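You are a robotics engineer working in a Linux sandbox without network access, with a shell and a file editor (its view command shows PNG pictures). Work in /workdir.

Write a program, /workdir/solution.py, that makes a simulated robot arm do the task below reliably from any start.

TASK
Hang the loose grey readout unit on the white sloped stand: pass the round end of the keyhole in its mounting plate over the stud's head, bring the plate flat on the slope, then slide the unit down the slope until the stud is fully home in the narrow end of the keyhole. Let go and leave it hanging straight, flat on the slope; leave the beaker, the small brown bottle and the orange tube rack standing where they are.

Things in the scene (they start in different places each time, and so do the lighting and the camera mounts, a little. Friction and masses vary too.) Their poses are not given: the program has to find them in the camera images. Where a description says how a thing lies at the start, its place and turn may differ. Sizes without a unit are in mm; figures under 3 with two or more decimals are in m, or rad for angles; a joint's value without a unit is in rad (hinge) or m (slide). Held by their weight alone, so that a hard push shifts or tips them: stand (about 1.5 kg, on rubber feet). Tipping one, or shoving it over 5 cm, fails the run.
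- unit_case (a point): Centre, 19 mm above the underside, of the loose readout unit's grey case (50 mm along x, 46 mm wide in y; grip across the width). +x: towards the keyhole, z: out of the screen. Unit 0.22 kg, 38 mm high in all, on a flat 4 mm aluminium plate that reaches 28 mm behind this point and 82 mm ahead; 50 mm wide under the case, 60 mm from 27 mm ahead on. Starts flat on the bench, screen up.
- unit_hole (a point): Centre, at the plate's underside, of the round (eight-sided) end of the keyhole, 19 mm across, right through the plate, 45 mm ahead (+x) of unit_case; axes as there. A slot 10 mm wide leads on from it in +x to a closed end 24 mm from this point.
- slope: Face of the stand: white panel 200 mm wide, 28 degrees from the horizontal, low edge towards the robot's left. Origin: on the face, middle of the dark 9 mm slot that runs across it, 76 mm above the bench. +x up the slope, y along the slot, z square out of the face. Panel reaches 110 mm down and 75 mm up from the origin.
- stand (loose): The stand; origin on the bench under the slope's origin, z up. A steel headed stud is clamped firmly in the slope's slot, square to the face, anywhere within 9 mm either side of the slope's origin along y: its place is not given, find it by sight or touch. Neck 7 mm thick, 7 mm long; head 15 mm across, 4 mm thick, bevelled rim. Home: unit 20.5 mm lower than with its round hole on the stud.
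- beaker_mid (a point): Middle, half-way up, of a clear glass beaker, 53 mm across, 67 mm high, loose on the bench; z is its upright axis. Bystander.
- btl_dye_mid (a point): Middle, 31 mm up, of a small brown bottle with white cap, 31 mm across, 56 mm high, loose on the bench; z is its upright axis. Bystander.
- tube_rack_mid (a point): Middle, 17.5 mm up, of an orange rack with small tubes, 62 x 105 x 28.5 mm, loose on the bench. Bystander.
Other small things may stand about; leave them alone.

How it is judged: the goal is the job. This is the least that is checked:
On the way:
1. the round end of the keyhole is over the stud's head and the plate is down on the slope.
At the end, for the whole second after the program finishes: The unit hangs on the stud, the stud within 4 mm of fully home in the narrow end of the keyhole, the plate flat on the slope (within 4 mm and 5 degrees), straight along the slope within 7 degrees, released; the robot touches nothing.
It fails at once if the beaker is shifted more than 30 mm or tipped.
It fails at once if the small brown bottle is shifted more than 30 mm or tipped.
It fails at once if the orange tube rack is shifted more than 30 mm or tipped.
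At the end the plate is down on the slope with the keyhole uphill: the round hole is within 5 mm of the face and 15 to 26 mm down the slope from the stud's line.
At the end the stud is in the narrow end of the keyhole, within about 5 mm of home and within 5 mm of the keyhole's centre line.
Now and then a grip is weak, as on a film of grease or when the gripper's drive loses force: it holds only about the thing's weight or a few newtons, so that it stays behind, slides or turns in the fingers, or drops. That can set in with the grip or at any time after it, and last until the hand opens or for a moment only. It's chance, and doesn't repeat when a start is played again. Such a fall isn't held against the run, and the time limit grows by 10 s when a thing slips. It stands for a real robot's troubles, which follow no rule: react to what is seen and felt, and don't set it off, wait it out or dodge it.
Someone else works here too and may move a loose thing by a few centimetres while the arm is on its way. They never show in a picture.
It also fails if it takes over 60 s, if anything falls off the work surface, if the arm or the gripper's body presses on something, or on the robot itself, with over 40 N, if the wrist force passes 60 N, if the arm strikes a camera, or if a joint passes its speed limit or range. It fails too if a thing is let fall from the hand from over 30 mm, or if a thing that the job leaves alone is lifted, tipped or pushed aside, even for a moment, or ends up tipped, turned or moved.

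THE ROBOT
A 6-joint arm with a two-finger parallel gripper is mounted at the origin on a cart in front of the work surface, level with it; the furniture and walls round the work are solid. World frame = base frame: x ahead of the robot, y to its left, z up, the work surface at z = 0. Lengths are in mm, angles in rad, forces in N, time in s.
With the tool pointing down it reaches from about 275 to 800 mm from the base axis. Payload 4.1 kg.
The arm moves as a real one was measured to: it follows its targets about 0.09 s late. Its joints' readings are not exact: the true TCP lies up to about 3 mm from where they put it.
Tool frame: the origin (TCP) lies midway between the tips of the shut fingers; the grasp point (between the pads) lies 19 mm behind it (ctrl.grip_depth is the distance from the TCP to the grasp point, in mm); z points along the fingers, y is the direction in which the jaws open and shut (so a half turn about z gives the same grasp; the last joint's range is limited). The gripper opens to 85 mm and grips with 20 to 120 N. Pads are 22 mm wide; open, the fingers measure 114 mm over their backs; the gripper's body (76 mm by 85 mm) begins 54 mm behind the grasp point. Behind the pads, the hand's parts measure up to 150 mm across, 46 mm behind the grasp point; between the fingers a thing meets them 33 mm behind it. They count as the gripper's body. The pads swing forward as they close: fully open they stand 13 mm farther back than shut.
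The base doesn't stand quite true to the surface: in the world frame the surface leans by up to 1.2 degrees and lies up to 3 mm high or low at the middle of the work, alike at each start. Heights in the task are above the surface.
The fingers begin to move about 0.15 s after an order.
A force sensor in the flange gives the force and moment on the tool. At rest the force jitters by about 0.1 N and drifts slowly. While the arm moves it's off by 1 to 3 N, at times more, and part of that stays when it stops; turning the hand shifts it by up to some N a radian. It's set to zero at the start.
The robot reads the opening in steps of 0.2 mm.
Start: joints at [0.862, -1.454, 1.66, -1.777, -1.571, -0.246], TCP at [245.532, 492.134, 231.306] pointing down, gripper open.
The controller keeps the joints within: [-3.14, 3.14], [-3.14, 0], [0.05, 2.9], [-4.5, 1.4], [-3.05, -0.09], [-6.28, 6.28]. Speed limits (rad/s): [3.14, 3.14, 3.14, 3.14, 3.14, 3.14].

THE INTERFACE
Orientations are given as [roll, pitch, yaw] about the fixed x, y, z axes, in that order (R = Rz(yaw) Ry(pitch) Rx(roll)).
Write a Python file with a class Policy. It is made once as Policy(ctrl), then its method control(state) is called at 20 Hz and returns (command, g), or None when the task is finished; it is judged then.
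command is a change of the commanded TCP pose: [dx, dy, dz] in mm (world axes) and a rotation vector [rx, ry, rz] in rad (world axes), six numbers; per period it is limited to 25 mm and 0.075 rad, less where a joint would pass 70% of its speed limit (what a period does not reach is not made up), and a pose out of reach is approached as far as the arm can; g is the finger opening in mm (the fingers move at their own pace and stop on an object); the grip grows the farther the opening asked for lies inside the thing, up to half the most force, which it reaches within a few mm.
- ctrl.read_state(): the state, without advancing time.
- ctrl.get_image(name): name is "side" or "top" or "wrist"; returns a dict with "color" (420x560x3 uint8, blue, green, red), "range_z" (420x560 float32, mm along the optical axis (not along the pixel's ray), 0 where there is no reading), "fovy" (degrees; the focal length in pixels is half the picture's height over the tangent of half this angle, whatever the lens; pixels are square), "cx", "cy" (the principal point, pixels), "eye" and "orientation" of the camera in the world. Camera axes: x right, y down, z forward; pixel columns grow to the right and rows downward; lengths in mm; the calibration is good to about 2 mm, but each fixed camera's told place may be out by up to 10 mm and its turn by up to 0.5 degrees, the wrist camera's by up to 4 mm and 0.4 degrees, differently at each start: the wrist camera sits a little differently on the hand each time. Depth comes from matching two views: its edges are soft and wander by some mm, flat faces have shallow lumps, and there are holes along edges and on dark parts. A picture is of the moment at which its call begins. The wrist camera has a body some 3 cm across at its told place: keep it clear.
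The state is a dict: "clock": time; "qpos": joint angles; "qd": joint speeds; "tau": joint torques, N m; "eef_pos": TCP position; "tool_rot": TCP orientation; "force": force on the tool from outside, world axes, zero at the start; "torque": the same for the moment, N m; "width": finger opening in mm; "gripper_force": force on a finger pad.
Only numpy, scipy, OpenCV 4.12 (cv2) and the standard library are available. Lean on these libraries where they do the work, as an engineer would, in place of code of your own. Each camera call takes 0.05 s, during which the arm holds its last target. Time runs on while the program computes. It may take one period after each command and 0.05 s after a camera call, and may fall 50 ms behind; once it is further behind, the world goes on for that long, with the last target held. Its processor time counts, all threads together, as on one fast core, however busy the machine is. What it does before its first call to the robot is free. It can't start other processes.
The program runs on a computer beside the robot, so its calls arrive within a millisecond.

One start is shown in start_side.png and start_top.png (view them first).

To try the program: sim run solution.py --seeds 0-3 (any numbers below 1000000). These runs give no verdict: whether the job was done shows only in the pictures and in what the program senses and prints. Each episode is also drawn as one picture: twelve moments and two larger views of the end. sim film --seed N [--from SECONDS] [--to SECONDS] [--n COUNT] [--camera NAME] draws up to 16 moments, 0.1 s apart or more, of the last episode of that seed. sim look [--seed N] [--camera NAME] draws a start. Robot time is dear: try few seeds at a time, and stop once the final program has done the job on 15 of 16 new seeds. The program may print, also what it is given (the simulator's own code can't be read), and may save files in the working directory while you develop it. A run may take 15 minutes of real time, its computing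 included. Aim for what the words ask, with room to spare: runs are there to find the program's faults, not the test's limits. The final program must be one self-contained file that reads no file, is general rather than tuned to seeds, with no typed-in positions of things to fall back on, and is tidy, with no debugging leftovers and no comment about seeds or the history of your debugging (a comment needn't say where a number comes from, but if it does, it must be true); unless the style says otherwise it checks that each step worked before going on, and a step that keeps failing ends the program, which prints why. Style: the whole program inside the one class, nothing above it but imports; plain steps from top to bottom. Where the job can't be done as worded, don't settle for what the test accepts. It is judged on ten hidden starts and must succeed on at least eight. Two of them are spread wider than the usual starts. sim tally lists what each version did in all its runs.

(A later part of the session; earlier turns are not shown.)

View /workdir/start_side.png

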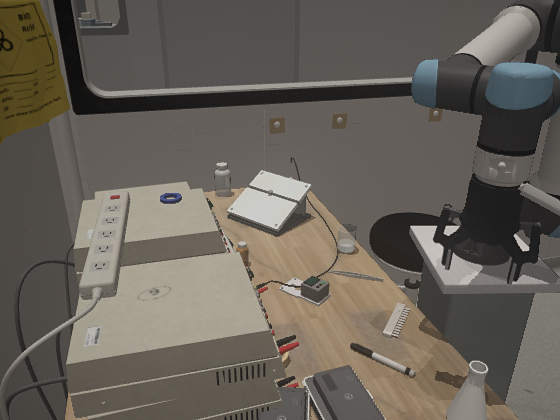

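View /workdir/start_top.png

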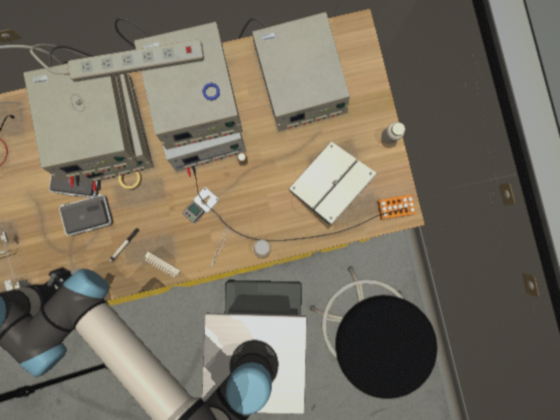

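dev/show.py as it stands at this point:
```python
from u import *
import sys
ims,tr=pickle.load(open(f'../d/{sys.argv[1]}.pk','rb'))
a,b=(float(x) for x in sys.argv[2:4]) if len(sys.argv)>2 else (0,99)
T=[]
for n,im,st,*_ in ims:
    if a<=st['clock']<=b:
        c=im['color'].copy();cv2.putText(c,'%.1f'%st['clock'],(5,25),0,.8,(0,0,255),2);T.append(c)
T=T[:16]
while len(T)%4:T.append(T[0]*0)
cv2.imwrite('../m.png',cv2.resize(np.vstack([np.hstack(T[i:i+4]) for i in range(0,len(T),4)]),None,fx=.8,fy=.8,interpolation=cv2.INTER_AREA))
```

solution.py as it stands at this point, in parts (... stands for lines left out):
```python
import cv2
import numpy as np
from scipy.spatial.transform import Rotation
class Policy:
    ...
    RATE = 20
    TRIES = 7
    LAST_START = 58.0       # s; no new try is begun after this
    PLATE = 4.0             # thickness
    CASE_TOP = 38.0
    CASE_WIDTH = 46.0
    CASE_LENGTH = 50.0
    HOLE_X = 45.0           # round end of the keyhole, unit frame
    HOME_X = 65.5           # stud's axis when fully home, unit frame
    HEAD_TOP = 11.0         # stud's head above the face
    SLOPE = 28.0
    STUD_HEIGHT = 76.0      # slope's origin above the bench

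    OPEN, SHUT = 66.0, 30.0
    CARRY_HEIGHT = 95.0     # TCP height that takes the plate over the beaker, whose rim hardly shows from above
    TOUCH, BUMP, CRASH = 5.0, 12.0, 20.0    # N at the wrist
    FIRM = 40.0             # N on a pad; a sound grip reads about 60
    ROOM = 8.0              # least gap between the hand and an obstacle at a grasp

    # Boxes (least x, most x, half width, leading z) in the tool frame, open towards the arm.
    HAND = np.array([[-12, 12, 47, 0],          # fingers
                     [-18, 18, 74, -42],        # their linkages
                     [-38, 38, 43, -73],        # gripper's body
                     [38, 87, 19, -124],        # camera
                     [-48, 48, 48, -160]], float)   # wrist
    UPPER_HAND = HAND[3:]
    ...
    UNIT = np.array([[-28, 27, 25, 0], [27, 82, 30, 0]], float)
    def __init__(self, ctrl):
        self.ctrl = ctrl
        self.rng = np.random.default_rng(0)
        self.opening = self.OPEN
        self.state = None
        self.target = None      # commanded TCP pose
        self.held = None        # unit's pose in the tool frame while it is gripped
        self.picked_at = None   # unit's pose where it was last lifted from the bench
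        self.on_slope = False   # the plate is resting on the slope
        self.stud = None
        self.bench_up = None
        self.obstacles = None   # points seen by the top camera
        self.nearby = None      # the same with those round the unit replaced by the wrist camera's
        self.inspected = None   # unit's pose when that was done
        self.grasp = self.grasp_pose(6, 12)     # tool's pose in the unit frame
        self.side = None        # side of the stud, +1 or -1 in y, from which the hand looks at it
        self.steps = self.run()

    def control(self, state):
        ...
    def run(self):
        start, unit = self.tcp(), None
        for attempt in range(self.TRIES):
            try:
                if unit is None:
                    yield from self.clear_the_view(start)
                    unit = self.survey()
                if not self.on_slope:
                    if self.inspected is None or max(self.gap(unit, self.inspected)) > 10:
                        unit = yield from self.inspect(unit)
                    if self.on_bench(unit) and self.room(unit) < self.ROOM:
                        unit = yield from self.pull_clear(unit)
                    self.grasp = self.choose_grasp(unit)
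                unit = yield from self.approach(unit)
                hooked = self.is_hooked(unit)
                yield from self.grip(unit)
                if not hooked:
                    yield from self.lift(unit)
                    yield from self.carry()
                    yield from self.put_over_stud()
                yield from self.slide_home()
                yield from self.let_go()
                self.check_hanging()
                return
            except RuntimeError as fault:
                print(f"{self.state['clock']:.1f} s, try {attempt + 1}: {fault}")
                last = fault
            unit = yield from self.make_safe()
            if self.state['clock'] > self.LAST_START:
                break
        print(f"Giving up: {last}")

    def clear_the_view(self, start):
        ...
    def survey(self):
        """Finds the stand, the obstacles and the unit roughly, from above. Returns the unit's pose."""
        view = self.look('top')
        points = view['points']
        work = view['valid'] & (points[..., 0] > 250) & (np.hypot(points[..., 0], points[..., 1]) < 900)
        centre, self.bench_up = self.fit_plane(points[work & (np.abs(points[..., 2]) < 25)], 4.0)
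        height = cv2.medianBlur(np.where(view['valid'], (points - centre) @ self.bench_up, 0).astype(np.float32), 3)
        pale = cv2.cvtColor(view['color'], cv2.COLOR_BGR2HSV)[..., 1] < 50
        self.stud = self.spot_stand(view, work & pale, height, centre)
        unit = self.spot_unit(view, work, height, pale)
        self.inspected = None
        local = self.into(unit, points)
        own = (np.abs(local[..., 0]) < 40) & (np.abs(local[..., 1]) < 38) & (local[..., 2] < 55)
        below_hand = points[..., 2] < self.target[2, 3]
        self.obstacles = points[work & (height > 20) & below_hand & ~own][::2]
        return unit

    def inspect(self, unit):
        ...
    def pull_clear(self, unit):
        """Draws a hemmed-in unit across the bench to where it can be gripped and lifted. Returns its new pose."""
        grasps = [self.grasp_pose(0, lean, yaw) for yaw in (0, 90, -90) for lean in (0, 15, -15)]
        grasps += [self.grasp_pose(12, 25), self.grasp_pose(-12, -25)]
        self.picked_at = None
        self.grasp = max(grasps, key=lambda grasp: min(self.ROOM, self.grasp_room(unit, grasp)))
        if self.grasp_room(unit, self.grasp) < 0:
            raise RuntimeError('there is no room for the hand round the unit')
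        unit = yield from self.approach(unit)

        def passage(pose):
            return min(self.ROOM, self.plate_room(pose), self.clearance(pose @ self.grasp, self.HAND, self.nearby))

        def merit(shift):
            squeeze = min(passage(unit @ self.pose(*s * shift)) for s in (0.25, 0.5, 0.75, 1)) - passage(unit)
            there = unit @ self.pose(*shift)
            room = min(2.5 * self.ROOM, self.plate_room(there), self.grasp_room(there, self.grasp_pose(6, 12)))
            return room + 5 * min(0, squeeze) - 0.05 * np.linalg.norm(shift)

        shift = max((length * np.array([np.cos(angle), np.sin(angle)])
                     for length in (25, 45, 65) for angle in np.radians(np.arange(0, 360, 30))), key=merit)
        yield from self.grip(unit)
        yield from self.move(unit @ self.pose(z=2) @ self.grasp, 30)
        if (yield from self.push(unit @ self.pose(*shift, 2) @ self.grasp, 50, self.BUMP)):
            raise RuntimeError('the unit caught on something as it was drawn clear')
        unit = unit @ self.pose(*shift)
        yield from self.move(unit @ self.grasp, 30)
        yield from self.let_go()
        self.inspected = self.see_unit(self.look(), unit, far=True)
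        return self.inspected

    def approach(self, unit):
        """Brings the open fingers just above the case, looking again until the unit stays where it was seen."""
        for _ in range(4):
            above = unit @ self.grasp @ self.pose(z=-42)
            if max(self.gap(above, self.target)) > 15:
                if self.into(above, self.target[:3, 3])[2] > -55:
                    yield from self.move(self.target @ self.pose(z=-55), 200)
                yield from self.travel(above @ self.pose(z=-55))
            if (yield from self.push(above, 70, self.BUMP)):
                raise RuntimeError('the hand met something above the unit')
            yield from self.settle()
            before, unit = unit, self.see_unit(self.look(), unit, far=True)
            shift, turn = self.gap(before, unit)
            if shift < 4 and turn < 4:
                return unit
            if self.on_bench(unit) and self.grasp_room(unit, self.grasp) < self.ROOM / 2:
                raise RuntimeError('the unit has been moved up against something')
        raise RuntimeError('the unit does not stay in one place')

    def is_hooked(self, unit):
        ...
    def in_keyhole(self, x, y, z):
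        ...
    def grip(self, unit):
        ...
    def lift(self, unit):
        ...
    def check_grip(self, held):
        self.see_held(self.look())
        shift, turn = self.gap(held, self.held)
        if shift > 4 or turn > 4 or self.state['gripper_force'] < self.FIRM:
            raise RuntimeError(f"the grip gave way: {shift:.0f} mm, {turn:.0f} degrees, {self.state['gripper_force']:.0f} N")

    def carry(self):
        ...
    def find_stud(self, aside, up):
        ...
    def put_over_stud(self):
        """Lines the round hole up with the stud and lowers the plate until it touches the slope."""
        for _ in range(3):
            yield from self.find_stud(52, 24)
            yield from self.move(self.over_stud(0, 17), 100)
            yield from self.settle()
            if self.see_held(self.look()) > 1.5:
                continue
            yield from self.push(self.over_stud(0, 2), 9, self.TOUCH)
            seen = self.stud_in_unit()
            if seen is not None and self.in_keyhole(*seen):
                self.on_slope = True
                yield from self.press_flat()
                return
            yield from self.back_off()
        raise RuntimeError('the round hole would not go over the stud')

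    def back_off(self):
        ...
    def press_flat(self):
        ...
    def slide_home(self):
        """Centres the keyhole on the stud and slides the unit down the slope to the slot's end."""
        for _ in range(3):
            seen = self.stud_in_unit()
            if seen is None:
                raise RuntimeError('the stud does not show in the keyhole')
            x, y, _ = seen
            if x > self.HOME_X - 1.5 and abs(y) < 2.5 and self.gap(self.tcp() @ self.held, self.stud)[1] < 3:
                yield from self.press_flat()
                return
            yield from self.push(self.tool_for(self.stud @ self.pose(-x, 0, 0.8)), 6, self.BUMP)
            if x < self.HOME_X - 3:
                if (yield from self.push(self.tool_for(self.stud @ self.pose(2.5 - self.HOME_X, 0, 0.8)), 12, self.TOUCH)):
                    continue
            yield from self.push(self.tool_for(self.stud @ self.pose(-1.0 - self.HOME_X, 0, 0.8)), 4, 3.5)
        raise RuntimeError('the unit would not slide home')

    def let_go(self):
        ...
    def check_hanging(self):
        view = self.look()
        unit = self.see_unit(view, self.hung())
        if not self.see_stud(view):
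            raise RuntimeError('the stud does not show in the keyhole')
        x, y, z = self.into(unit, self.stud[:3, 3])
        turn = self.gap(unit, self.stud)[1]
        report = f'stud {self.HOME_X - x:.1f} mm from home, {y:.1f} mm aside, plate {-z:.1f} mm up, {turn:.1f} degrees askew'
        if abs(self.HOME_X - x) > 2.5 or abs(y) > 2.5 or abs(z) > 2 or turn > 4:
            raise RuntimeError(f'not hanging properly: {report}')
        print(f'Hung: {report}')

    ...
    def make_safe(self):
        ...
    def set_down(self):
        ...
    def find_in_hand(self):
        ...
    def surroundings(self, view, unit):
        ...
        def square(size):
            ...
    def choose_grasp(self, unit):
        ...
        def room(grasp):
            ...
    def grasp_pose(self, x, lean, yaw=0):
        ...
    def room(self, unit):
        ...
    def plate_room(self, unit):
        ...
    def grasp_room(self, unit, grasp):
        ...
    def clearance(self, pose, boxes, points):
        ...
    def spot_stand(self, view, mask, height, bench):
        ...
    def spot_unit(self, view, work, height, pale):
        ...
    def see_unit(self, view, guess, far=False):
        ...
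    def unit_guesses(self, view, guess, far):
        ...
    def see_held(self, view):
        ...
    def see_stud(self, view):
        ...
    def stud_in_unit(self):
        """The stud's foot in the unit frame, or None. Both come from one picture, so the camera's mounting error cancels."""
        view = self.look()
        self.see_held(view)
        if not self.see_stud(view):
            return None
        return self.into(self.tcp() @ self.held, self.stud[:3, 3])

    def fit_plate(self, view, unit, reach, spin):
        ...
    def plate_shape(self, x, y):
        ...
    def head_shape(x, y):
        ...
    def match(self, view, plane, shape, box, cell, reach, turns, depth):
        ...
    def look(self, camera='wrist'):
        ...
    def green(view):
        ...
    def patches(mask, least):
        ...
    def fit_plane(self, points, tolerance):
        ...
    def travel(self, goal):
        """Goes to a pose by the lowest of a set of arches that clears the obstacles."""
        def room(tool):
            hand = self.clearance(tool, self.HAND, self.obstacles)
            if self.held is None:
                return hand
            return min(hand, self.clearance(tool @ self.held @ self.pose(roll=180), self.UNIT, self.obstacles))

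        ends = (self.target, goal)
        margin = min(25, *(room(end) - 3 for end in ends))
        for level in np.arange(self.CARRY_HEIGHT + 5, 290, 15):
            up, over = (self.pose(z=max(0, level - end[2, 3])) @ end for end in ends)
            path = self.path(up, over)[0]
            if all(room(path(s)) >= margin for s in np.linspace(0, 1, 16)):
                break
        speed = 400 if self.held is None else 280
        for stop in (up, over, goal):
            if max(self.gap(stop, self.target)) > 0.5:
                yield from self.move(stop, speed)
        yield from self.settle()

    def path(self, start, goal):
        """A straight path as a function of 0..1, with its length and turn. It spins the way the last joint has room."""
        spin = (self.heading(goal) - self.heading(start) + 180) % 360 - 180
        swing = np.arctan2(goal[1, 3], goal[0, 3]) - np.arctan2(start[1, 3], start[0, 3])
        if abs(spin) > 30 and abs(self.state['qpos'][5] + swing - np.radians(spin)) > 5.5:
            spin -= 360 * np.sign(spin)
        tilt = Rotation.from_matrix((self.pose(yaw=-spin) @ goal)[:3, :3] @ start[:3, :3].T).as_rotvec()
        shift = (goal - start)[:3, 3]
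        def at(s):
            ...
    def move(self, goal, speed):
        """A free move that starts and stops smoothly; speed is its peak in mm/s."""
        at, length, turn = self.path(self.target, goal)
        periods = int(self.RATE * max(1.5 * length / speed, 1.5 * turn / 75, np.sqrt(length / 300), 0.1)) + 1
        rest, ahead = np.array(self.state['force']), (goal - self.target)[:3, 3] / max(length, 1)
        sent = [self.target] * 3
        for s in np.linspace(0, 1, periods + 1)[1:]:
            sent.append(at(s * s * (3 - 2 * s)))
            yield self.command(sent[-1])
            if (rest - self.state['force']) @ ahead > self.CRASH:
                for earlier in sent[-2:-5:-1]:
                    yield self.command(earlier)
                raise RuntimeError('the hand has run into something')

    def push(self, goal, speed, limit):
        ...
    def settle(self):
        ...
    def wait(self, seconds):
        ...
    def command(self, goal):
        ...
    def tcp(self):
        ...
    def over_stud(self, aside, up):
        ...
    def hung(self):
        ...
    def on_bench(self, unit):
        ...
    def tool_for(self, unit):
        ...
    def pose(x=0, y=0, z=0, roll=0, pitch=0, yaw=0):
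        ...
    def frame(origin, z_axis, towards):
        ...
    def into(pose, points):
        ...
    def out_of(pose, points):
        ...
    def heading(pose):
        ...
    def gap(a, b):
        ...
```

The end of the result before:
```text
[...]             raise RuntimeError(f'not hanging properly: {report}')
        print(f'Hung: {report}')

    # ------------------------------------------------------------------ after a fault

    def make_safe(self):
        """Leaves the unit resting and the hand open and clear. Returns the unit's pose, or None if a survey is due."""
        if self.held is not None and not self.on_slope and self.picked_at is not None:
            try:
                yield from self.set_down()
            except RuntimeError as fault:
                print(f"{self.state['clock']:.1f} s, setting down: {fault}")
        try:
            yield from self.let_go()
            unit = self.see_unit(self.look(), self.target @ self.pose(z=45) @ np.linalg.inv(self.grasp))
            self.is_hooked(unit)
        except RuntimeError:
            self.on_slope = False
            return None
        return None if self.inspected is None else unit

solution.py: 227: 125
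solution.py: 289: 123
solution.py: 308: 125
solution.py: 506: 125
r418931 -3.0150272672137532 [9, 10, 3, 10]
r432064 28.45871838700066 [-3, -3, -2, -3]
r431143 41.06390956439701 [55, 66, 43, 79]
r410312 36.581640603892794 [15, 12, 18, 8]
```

```bash
cd /workdir; python3 - <<'E'
s=open('solution.py').read()
def rep(a,b):
    global s
    assert s.count(a)==1,a
    s=s.replace(a,b)
rep("""        if self.grasp_room(unit, self.grasp) < 0:
            raise RuntimeError('there is no room for the hand round the unit')
        unit = yield from self.approach""","        unit = yield from self.approach")
rep("""            if self.on_bench(unit) and self.grasp_room(unit, self.grasp) < self.ROOM / 2:
                raise RuntimeError('the unit has been moved up against something')
""","")
rep("""            above = unit @ self.grasp @ self.pose(z=-42)
""","""            if self.on_bench(unit) and self.grasp_room(unit, self.grasp) < 0:
                raise RuntimeError('there is no room for the hand round the unit')
            above = unit @ self.grasp @ self.pose(z=-42)
""")
rep("""        if shift > 4 or turn > 4 or self.state['gripper_force'] < self.FIRM:
            raise RuntimeError(f"the grip gave way: {shift:.0f} mm, {turn:.0f} degrees, {self.state['gripper_force']:.0f} N")
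""","""        force = self.state['gripper_force']
        if shift > 4 or turn > 4 or force < self.FIRM:
            raise RuntimeError(f'the grip gave way: {shift:.0f} mm, {turn:.0f} degrees, {force:.0f} N')
""")
rep('''end."""
        for _ in range(3):
            seen''','''end."""
        def stud_at(x):
            return self.tool_for(self.stud @ self.pose(-x, 0, 0.8))

        for _ in range(3):
            seen''')
rep("""            yield from self.push(self.tool_for(self.stud @ self.pose(-x, 0, 0.8)), 6, self.BUMP)
            if x < self.HOME_X - 3:
                if (yield from self.push(self.tool_for(self.stud @ self.pose(2.5 - self.HOME_X, 0, 0.8)), 12, self.TOUCH)):
                    continue
            yield from self.push(self.tool_for(self.stud @ self.pose(-1.0 - self.HOME_X, 0, 0.8)), 4, 3.5)
""","""            yield from self.push(stud_at(x), 6, self.BUMP)
            if x < self.HOME_X - 3 and (yield from self.push(stud_at(self.HOME_X - 2.5), 12, self.TOUCH)):
                continue
            yield from self.push(stud_at(self.HOME_X + 1), 4, 3.5)
""")
rep("""        report = f'stud {self.HOME_X - x:.1f} mm from home, {y:.1f} mm aside, plate {-z:.1f} mm up, {turn:.1f} degrees askew'
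""","""        report = (f'stud {self.HOME_X - x:.1f} mm from home, {y:.1f} mm aside, '
                  f'plate {-z:.1f} mm up, {turn:.1f} degrees askew')
""")
rep('''"""The stud's foot in the unit frame, or None. Both come from one picture, so the camera's mounting error cancels."""''','''"""The stud's foot in the unit frame, or None. One picture gives both, so the camera's offset cancels."""''')
open('solution.py','w').write(s)
E
sim run solution.py --seeds 100-107
```

```text
seed 100: ran (23.88 s, 1.43 s of it while the program computed)
  peaks (forces smoothed over 0.04 s; joint_speed as a share of its limit): {'wrist_N': 7.31, 'joint_speed': 0.38}
  printed:
    Hung: stud -0.3 mm from home, 0.4 mm aside, plate 0.0 mm up, 0.1 degrees askew
seed 101: ran (24.42 s, 1.32 s of it while the program computed)
  peaks (forces smoothed over 0.04 s; joint_speed as a share of its limit): {'wrist_N': 5.88, 'joint_speed': 0.51}
  printed:
    Hung: stud -0.4 mm from home, -0.3 mm aside, plate 0.0 mm up, 0.5 degrees askew
seed 102: ran (24.87 s, 1.52 s of it while the program computed)
  peaks (forces smoothed over 0.04 s; joint_speed as a share of its limit): {'wrist_N': 6.93, 'joint_speed': 0.53}; upsets: ['unit was moved 26 mm at 1.1 s']
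  printed:
    Hung: stud -0.6 mm from home, 0.5 mm aside, plate 0.1 mm up, 0.2 degrees askew
seed 103: ran (25.08 s, 1.68 s of it while the program computed)
  peaks (forces smoothed over 0.04 s; joint_speed as a share of its limit): {'wrist_N': 7.51, 'joint_speed': 0.46}; upsets: ['unit was moved 18 mm at 1.4 s']
  printed:
    Hung: stud -0.2 mm from home, -0.1 mm aside, plate -0.0 mm up, 0.4 degrees askew
seed 104: ran (25.54 s, 1.64 s of it while the program computed)
  peaks (forces smoothed over 0.04 s; joint_speed as a share of its limit): {'wrist_N': 5.76, 'joint_speed': 0.5}
  printed:
    Hung: stud -0.2 mm from home, -0.1 mm aside, plate -0.0 mm up, 0.2 degrees askew
seed 105: stopped at 60.00 s: out of time (60.0 s, 6.67 s of it while the program computed)
  peaks (forces smoothed over 0.04 s; joint_speed as a share of its limit): {'wrist_N': 42.06, 'joint_speed': 0.31}; upsets: ['unit was moved 29 mm at 2.4 s']
  printed:
    10.0 s, try 1: the hand has run into something
    19.4 s, try 2: the hand has run into something
    28.6 s, try 3: the hand has run into something
    40.3 s, try 4: the hand has run into something
    49.4 s, try 5: the hand has run into something
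    59.2 s, try 6: the hand has run into something
seed 106: ran (23.31 s, 1.46 s of it while the program computed)
  peaks (forces smoothed over 0.04 s; joint_speed as a share of its limit): {'wrist_N': 6.62, 'joint_speed': 0.56}
  printed:
    Hung: stud -0.6 mm from home, 0.3 mm aside, plate -0.0 mm up, 0.4 degrees askew
seed 107: ran (35.28 s, 2.38 s of it while the program computed)
  peaks (forces smoothed over 0.04 s; joint_speed as a share of its limit): {'wrist_N': 10.37, 'joint_speed': 0.42}
  printed:
    Hung: stud -0.0 mm from home, 0.2 mm aside, plate 0.0 mm up, 0.1 degrees askew
seed 100 drawn, picture: /workdir/pics/film_45_100.png
seed 101 drawn, picture: /workdir/pics/film_45_101.png
seed 102 drawn, picture: /workdir/pics/film_45_102.png
seed 103 drawn, picture: /workdir/pics/film_45_103.png
seed 104 drawn, picture: /workdir/pics/film_45_104.png
seed 105 drawn, picture: /workdir/pics/film_45_105.png
seed 106 drawn, picture: /workdir/pics/film_45_106.png
seed 107 drawn, picture: /workdir/pics/film_45_107.png
8 run
```

```bash
cd /workdir; cat solution.py dev/wrap.txt > dev/dbg3.py; cat >> dev/dbg3.py <<'E'
    def make_safe(s):
        s.L('at',d6(s.tcp()),s.state['force']); s.look(); s.TRIES=0; s.LAST_START=0
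        return None
        yield
E
sim run dev/dbg3.py --seeds 105 | tee o.txt; cd dev; python3 show.py $(grep -o 'r[0-9]\{6\}' ../o.txt); sim film --seed 105 --from 7.5 --to 10.5 --n 8 --camera side
```

View /workdir/m.png

```text
seed 105: ran (10.97 s, 0.82 s of it while the program computed)
  peaks (forces smoothed over 0.04 s; joint_speed as a share of its limit): {'wrist_N': 17.23, 'joint_speed': 0.31}; upsets: ['unit was moved 29 mm at 2.2 s']
  printed:
    2.7 unit [504.9 300.8   1.8   0.8  -0.3  11. ] 0.79
    2.7   room plate 24 [29, 36, 25, 43] 6964
    2.7   grasp [  2.   -0.    9.4 180.   12.    0. ] room 29
    4.7   push 70 False left 0.0 peak 2.1
    4.9 unit [505.3 299.5   1.7   0.7  -0.3  11.1] 0.82
    6.2   push 45 False left 0.0 peak 1.2
    7.0 held [-0.  -4.8 -0.3  0.2  0.1  1.7] 0.83 w45.1 g63 [ 3.5 -1.2  3.7]
    7.7   push 45 False left 0.0 peak 8.1
    7.7 held [-0.  -4.3 -0.3  0.1  0.1  1.1] 0.83 w45.1 g63 [ 3.5 -1.3 -3.3]
    8.7 held [-0.4 -4.2 -0.2  0.2  0.2  1.5] 0.79 w45.1 g63 [ 3.5 -1.5 -3.8]
    9.6 s, try 1: the hand has run into something
    9.6 at [ 511.6  283.8   99.8 -179.3   10.8    5.3] [-1.7 -4.1 -3.6]
    Giving up: the hand has run into something
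    log r420030
seed 105 drawn, picture: /workdir/pics/film_46_105.png
1 run
picture: /workdir/dev/pics/part_0_105.png
```

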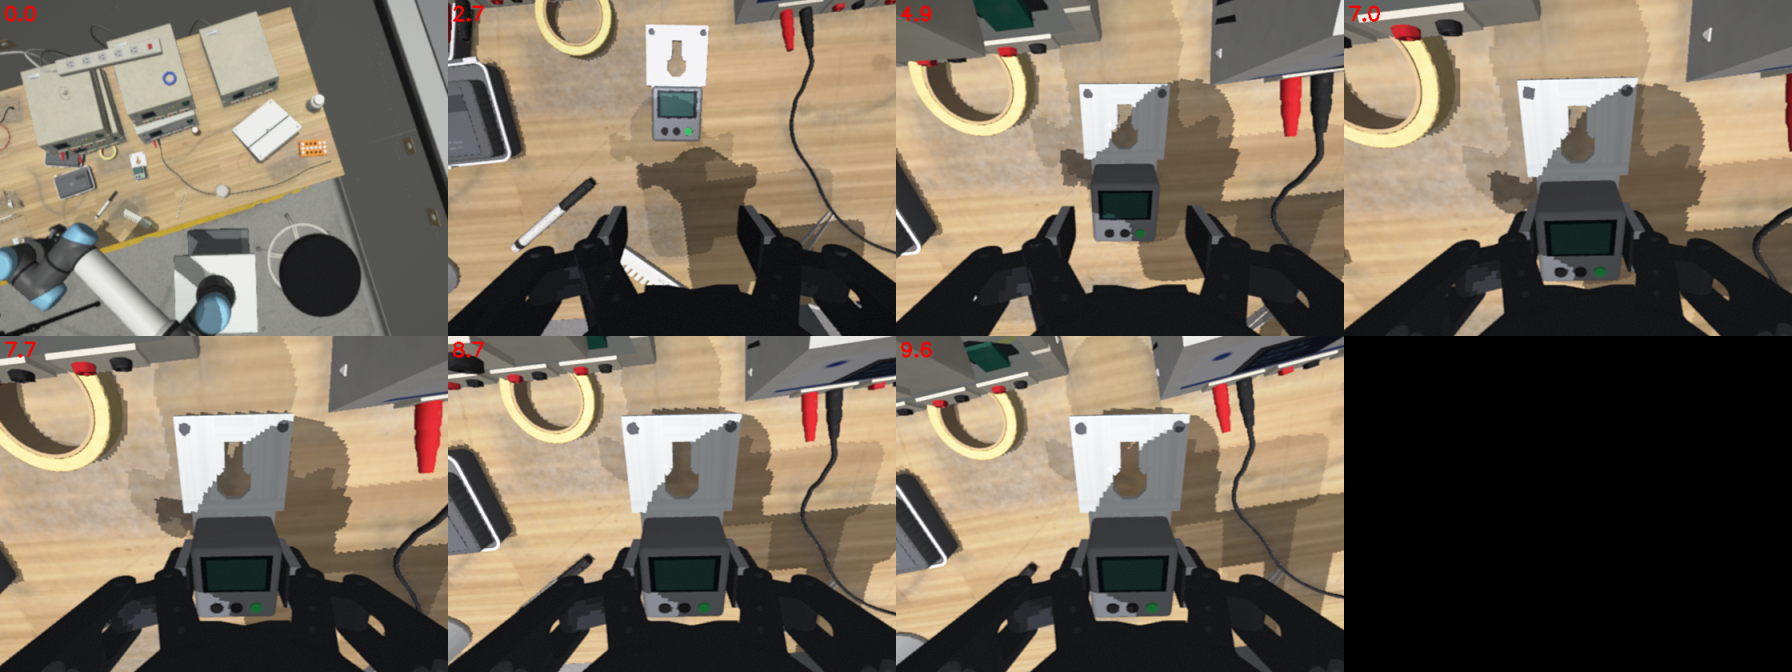

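```bash
cd /workdir; rm -rf dev/pics; python3 - <<'E'
s=open('solution.py').read()
def sub(a,b,new):
    global s
    i=s.index(a);j=s.index(b,i);s=s[:i]+new+s[j:]
def rep(a,b):
    global s
    assert s.count(a)==1,a
    s=s.replace(a,b)
sub("        def room(tool):","        speed = 400",'''        ends = (self.target, goal)
        hand_margin = min(self.MARGIN, *(self.clearance(end, self.HAND, self.obstacles) - 3 for end in ends))

        def clear(tool):
            points = self.obstacles[np.abs(self.obstacles - tool[:3, 3])[:, :2].max(axis=1) < 220]
            if self.clearance(tool, self.HAND, points) < hand_margin:
                return False
            return self.held is None or (
                self.clearance(tool @ self.held @ self.pose(roll=180), self.UNIT, points) >= self.MARGIN)

        for level in np.arange(self.lowest_arch, 290, 15):
            up, over = (self.pose(z=max(0, level - end[2, 3])) @ end for end in ends)
            at, length, turn = self.path(up, over)
            if all(clear(at(s)) for s in np.linspace(0, 1, int((length + 1.5 * turn) / 15) + 2)):
                break
''')
rep("    ROOM = 8.0 ","    MARGIN = 30.0           # gap kept in travel, which relies on the top camera's rougher map\n    ROOM = 8.0 ")
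rep("        self.steps = self.run()","        self.lowest_arch = self.CARRY_HEIGHT + 5\n        self.steps = self.run()")
rep("                raise RuntimeError('the hand has run into something')","                self.lowest_arch = min(self.lowest_arch + 45, 235)\n                raise RuntimeError('the hand has run into something')")
rep("below_hand & ~own][::2]\n","below_hand & ~own][::2] - [0, 0, centre[2]]\n")
open('solution.py','w').write(s)
E
sim run solution.py --seeds 105; sim run solution.py --seeds 200-207
```

```text
seed 105: ran (26.83 s, 2.98 s of it while the program computed)
  peaks (forces smoothed over 0.04 s; joint_speed as a share of its limit): {'wrist_N': 8.02, 'joint_speed': 0.33}; upsets: ['unit was moved 29 mm at 2.3 s']
  printed:
    Hung: stud -0.5 mm from home, 0.0 mm aside, plate 0.0 mm up, 0.1 degrees askew
seed 105 drawn, picture: /workdir/pics/film_47_105.png
1 run
seed 200: ran (26.62 s, 3.77 s of it while the program computed)
  peaks (forces smoothed over 0.04 s; joint_speed as a share of its limit): {'wrist_N': 6.73, 'joint_speed': 0.56}
  printed:
    Hung: stud -0.8 mm from home, -0.2 mm aside, plate 0.0 mm up, 0.2 degrees askew
seed 201: ran (26.24 s, 2.84 s of it while the program computed)
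  peaks (forces smoothed over 0.04 s; joint_speed as a share of its limit): {'wrist_N': 6.13, 'joint_speed': 0.31}
  printed:
    Hung: stud -0.1 mm from home, -0.1 mm aside, plate 0.0 mm up, 0.6 degrees askew
seed 202: ran (27.49 s, 3.59 s of it while the program computed)
  peaks (forces smoothed over 0.04 s; joint_speed as a share of its limit): {'wrist_N': 8.19, 'joint_speed': 0.37}
  printed:
    Hung: stud -0.2 mm from home, 0.5 mm aside, plate -0.0 mm up, 0.3 degrees askew
seed 203: ran (28.53 s, 3.63 s of it while the program computed)
  peaks (forces smoothed over 0.04 s; joint_speed as a share of its limit): {'wrist_N': 7.56, 'joint_speed': 0.5}; upsets: ['unit was moved 23 mm at 5.0 s']
  printed:
    Hung: stud -0.1 mm from home, -0.1 mm aside, plate -0.0 mm up, 0.3 degrees askew
seed 204: ran (26.51 s, 3.36 s of it while the program computed)
  peaks (forces smoothed over 0.04 s; joint_speed as a share of its limit): {'wrist_N': 5.35, 'joint_speed': 0.5}
  printed:
    Hung: stud -0.4 mm from home, 0.4 mm aside, plate 0.1 mm up, 0.2 degrees askew
seed 205: ran (24.52 s, 1.77 s of it while the program computed)
  peaks (forces smoothed over 0.04 s; joint_speed as a share of its limit): {'wrist_N': 7.38, 'joint_speed': 0.33}; upsets: ['unit was moved 21 mm at 1.6 s']
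  printed:
    Hung: stud -0.6 mm from home, 0.3 mm aside, plate -0.0 mm up, 0.1 degrees askew
seed 206: ran (25.83 s, 2.08 s of it while the program computed)
  peaks (forces smoothed over 0.04 s; joint_speed as a share of its limit): {'wrist_N': 7.61, 'joint_speed': 0.32}; upsets: ['unit was moved 22 mm at 3.7 s']
  printed:
    Hung: stud -0.6 mm from home, 0.2 mm aside, plate 0.0 mm up, 0.1 degrees askew
seed 207: ran (50.18 s, 5.12 s of it while the program computed)
  peaks (forces smoothed over 0.04 s; joint_speed as a share of its limit): {'wrist_N': 9.95, 'joint_speed': 0.47}; upsets: ['unit was moved 16 mm at 1.3 s']
  printed:
    20.1 s, try 1: the grip is weak: 5 N
    26.5 s, try 2: the grip gave way: 1 mm, 0 degrees, 36 N
    Hung: stud -0.7 mm from home, 0.2 mm aside, plate 0.0 mm up, 0.1 degrees askew
seed 200 drawn, picture: /workdir/pics/film_55_200.png
seed 201 drawn, picture: /workdir/pics/film_55_201.png
seed 202 drawn, picture: /workdir/pics/film_55_202.png
seed 203 drawn, picture: /workdir/pics/film_55_203.png
seed 204 drawn, picture: /workdir/pics/film_55_204.png
seed 205 drawn, picture: /workdir/pics/film_55_205.png
seed 206 drawn, picture: /workdir/pics/film_55_206.png
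seed 207 drawn, picture: /workdir/pics/film_55_207.png
8 run
```

```bash
cd /workdir; sim run solution.py --seeds 208-215; python3 - <<'E'
import cv2,numpy as np,glob
T=[]
for s in range(200,216):
    im=cv2.imread(sorted(glob.glob(f'pics/film_*_{s}.png'))[-1]);c=im[675:,:]
    c=cv2.resize(c,None,fx=.5,fy=.5,interpolation=cv2.INTER_AREA);cv2.putText(c,str(s),(5,45),0,.7,(0,0,255),2);T.append(c)
T+= [T[0]*0]*2
cv2.imwrite('m.png',np.vstack([np.hstack(T[i:i+3]) for i in range(0,18,3)]))
E
sim tally
```

View /workdir/m.png

```text
seed 208: ran (24.61 s, 2.31 s of it while the program computed)
  peaks (forces smoothed over 0.04 s; joint_speed as a share of its limit): {'wrist_N': 7.24, 'joint_speed': 0.51}
  printed:
    Hung: stud -0.6 mm from home, -0.1 mm aside, plate -0.1 mm up, 0.5 degrees askew
seed 209: ran (26.75 s, 3.75 s of it while the program computed)
  peaks (forces smoothed over 0.04 s; joint_speed as a share of its limit): {'wrist_N': 6.02, 'joint_speed': 0.37}
  printed:
    Hung: stud -0.8 mm from home, -0.2 mm aside, plate 0.0 mm up, 0.3 degrees askew
seed 210: ran (27.27 s, 3.27 s of it while the program computed)
  peaks (forces smoothed over 0.04 s; joint_speed as a share of its limit): {'wrist_N': 7.85, 'joint_speed': 0.33}; upsets: ['unit was moved 23 mm at 3.5 s']
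  printed:
    Hung: stud -0.1 mm from home, 0.1 mm aside, plate -0.0 mm up, 0.4 degrees askew
seed 211: ran (33.13 s, 4.03 s of it while the program computed)
  peaks (forces smoothed over 0.04 s; joint_speed as a share of its limit): {'wrist_N': 6.63, 'joint_speed': 0.3}; upsets: ['unit was moved 22 mm at 2.5 s']
  printed:
    Hung: stud -0.5 mm from home, -0.1 mm aside, plate -0.0 mm up, 0.3 degrees askew
seed 212: ran (24.17 s, 1.77 s of it while the program computed)
  peaks (forces smoothed over 0.04 s; joint_speed as a share of its limit): {'wrist_N': 8.59, 'joint_speed': 0.55}
  printed:
    Hung: stud -0.4 mm from home, 0.2 mm aside, plate 0.0 mm up, 0.3 degrees askew
seed 213: ran (24.42 s, 1.57 s of it while the program computed)
  peaks (forces smoothed over 0.04 s; joint_speed as a share of its limit): {'wrist_N': 7.5, 'joint_speed': 0.35}
  printed:
    Hung: stud -0.1 mm from home, -1.0 mm aside, plate 0.1 mm up, 0.4 degrees askew
seed 214: ran (36.23 s, 3.43 s of it while the program computed)
  peaks (forces smoothed over 0.04 s; joint_speed as a share of its limit): {'wrist_N': 8.62, 'joint_speed': 0.33}; upsets: ['unit was moved 24 mm at 1.2 s']
  printed:
    13.7 s, try 1: the grip is weak: 15 N
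    Hung: stud -0.6 mm from home, 0.6 mm aside, plate 0.0 mm up, 0.2 degrees askew
seed 215: ran (26.05 s, 2.85 s of it while the program computed)
  peaks (forces smoothed over 0.04 s; joint_speed as a share of its limit): {'wrist_N': 7.18, 'joint_speed': 0.6}; upsets: ['unit was moved 25 mm at 3.4 s']
  printed:
    Hung: stud -0.6 mm from home, 0.0 mm aside, plate 0.0 mm up, 0.3 degrees askew
seed 208 drawn, picture: /workdir/pics/film_63_208.png
seed 209 drawn, picture: /workdir/pics/film_63_209.png
seed 210 drawn, picture: /workdir/pics/film_63_210.png
seed 211 drawn, picture: /workdir/pics/film_63_211.png
seed 212 drawn, picture: /workdir/pics/film_63_212.png
seed 213 drawn, picture: /workdir/pics/film_63_213.png
seed 214 drawn, picture: /workdir/pics/film_63_214.png
seed 215 drawn, picture: /workdir/pics/film_63_215.png
8 run
versions 1-2: 9 runs
version 3, dev/dbg.py: 10 runs, on seeds 0-9; peak wrist force 41 N, highest fall 4 mm, largest shift of a thing to be left alone 0 mm
version 4, dev/dbg.py: 2 runs, on seeds 2,4; peak wrist force 10 N, highest fall 0 mm, largest shift of a thing to be left alone 0 mm
version 5, dev/dbg.py: 10 runs, on seeds 10-19; peak wrist force 12 N, highest fall 0 mm, largest shift of a thing to be left alone 0 mm
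version 6, dev/dbg2.py: 1 runs, on seeds 20; peak wrist force 8 N, highest fall 6 mm, largest shift of a thing to be left alone 0 mm
version 7, dev/dbg2.py: 1 runs, on seeds 21; peak wrist force 14 N, highest fall 73 mm, largest shift of a thing to be left alone 0 mm
version 8, dev/dbg2.py: 1 runs, on seeds 22; peak wrist force 65 N, highest fall 1 mm, largest shift of a thing to be left alone 227 mm
version 9, dev/dbg2.py: 1 runs, on seeds 23; peak wrist force 7 N, highest fall 9 mm, largest shift of a thing to be left alone 0 mm
version 10, dev/dbg2.py: 1 runs, on seeds 22; peak wrist force 17 N, highest fall 1 mm, largest shift of a thing to be left alone 0 mm
version 11, dev/dbg2.py: 1 runs, on seeds 22; peak wrist force 7 N, highest fall 1 mm, largest shift of a thing to be left alone 0 mm
version 12, solution.py: 8 runs, on seeds 100-107; peak wrist force 42 N, highest fall 0 mm, largest shift of a thing to be left alone 0 mm
version 13, dev/dbg3.py: 1 runs, on seeds 105; peak wrist force 17 N, highest fall 0 mm, largest shift of a thing to be left alone 0 mm
version 14, solution.py as it stands: 17 runs, on seeds 105,200-215; peak wrist force 10 N, highest fall 0 mm, largest shift of a thing to be left alone 0 mm
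```

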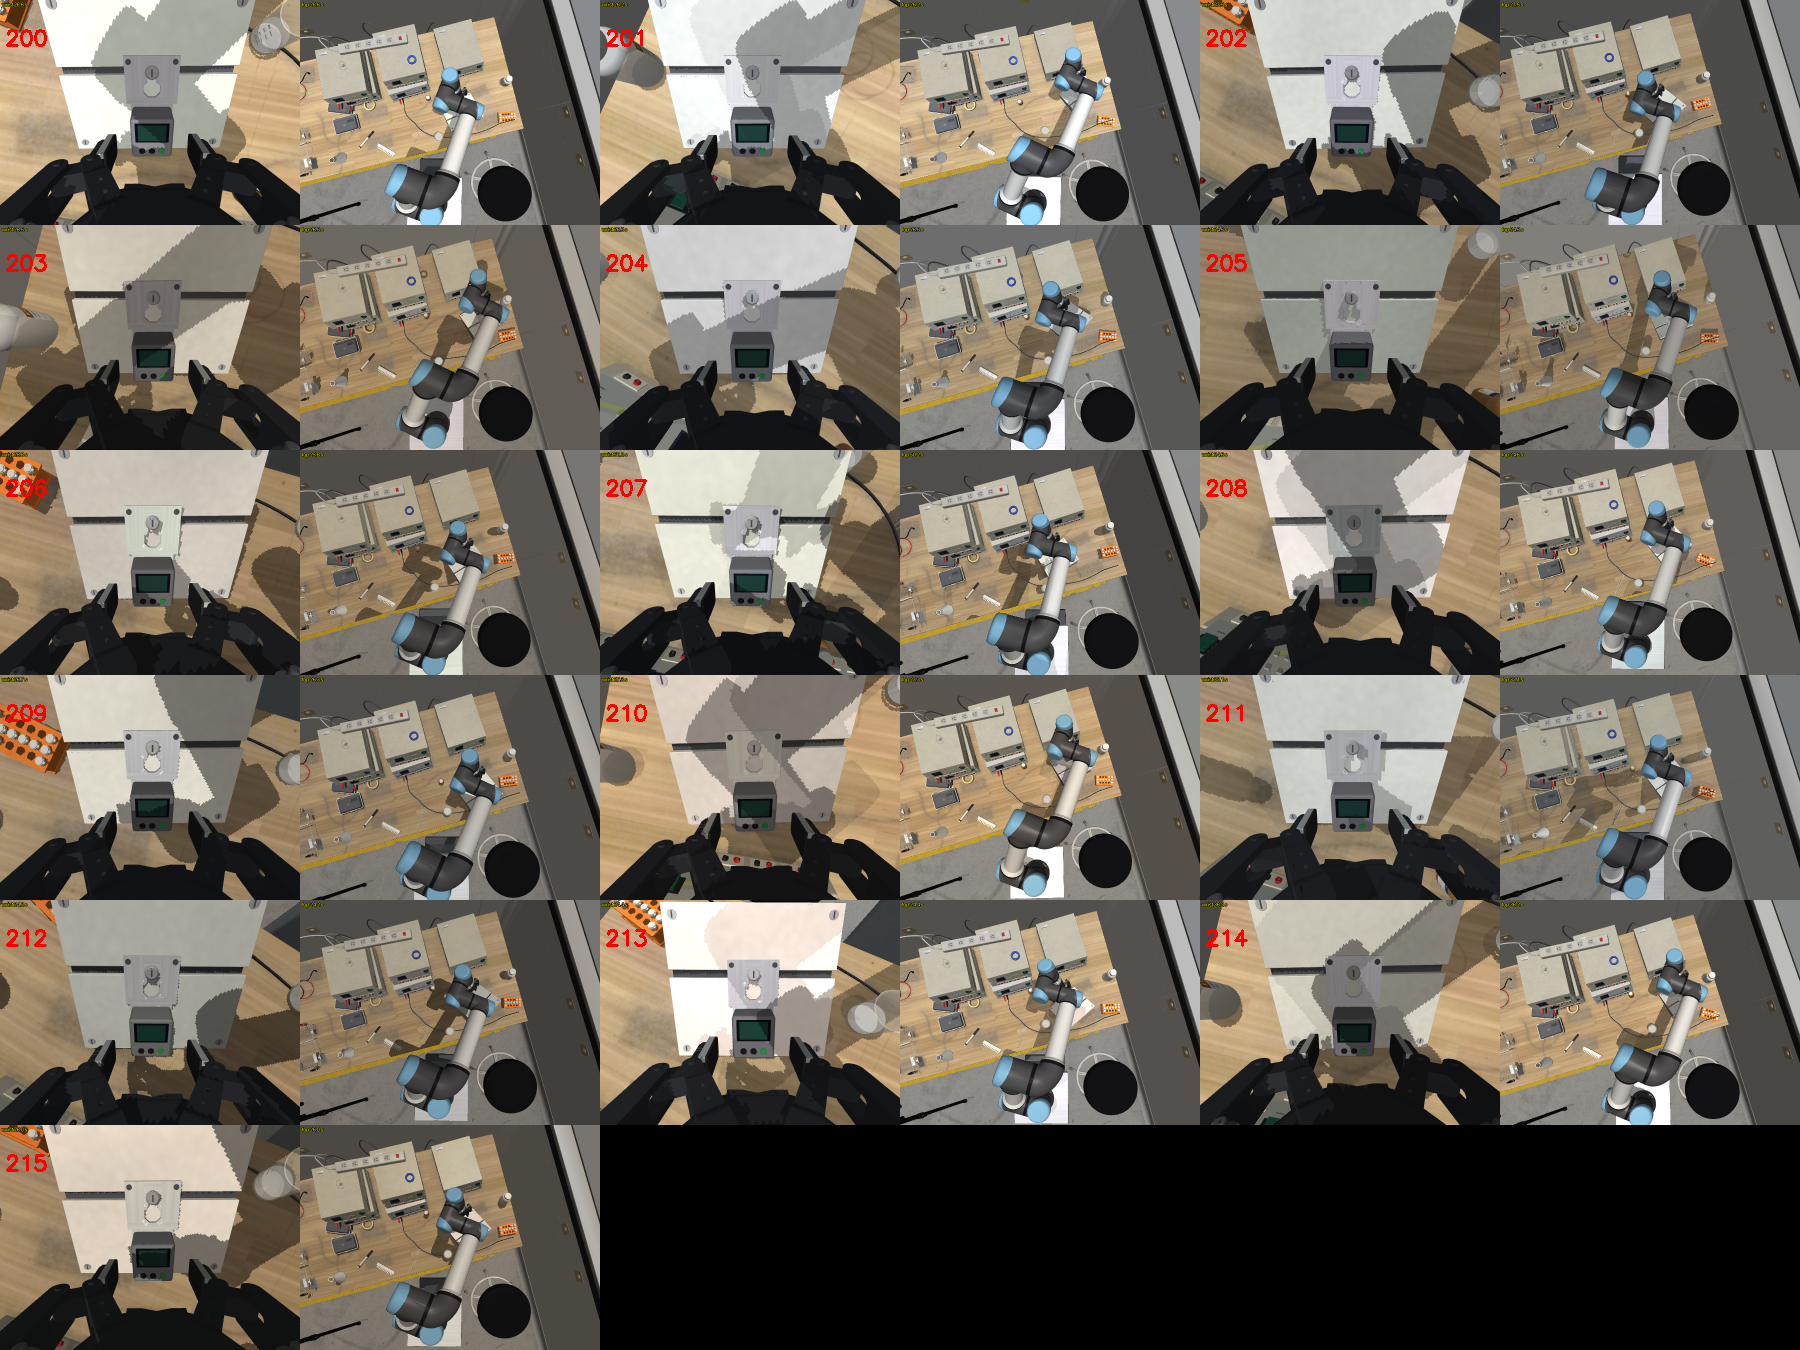

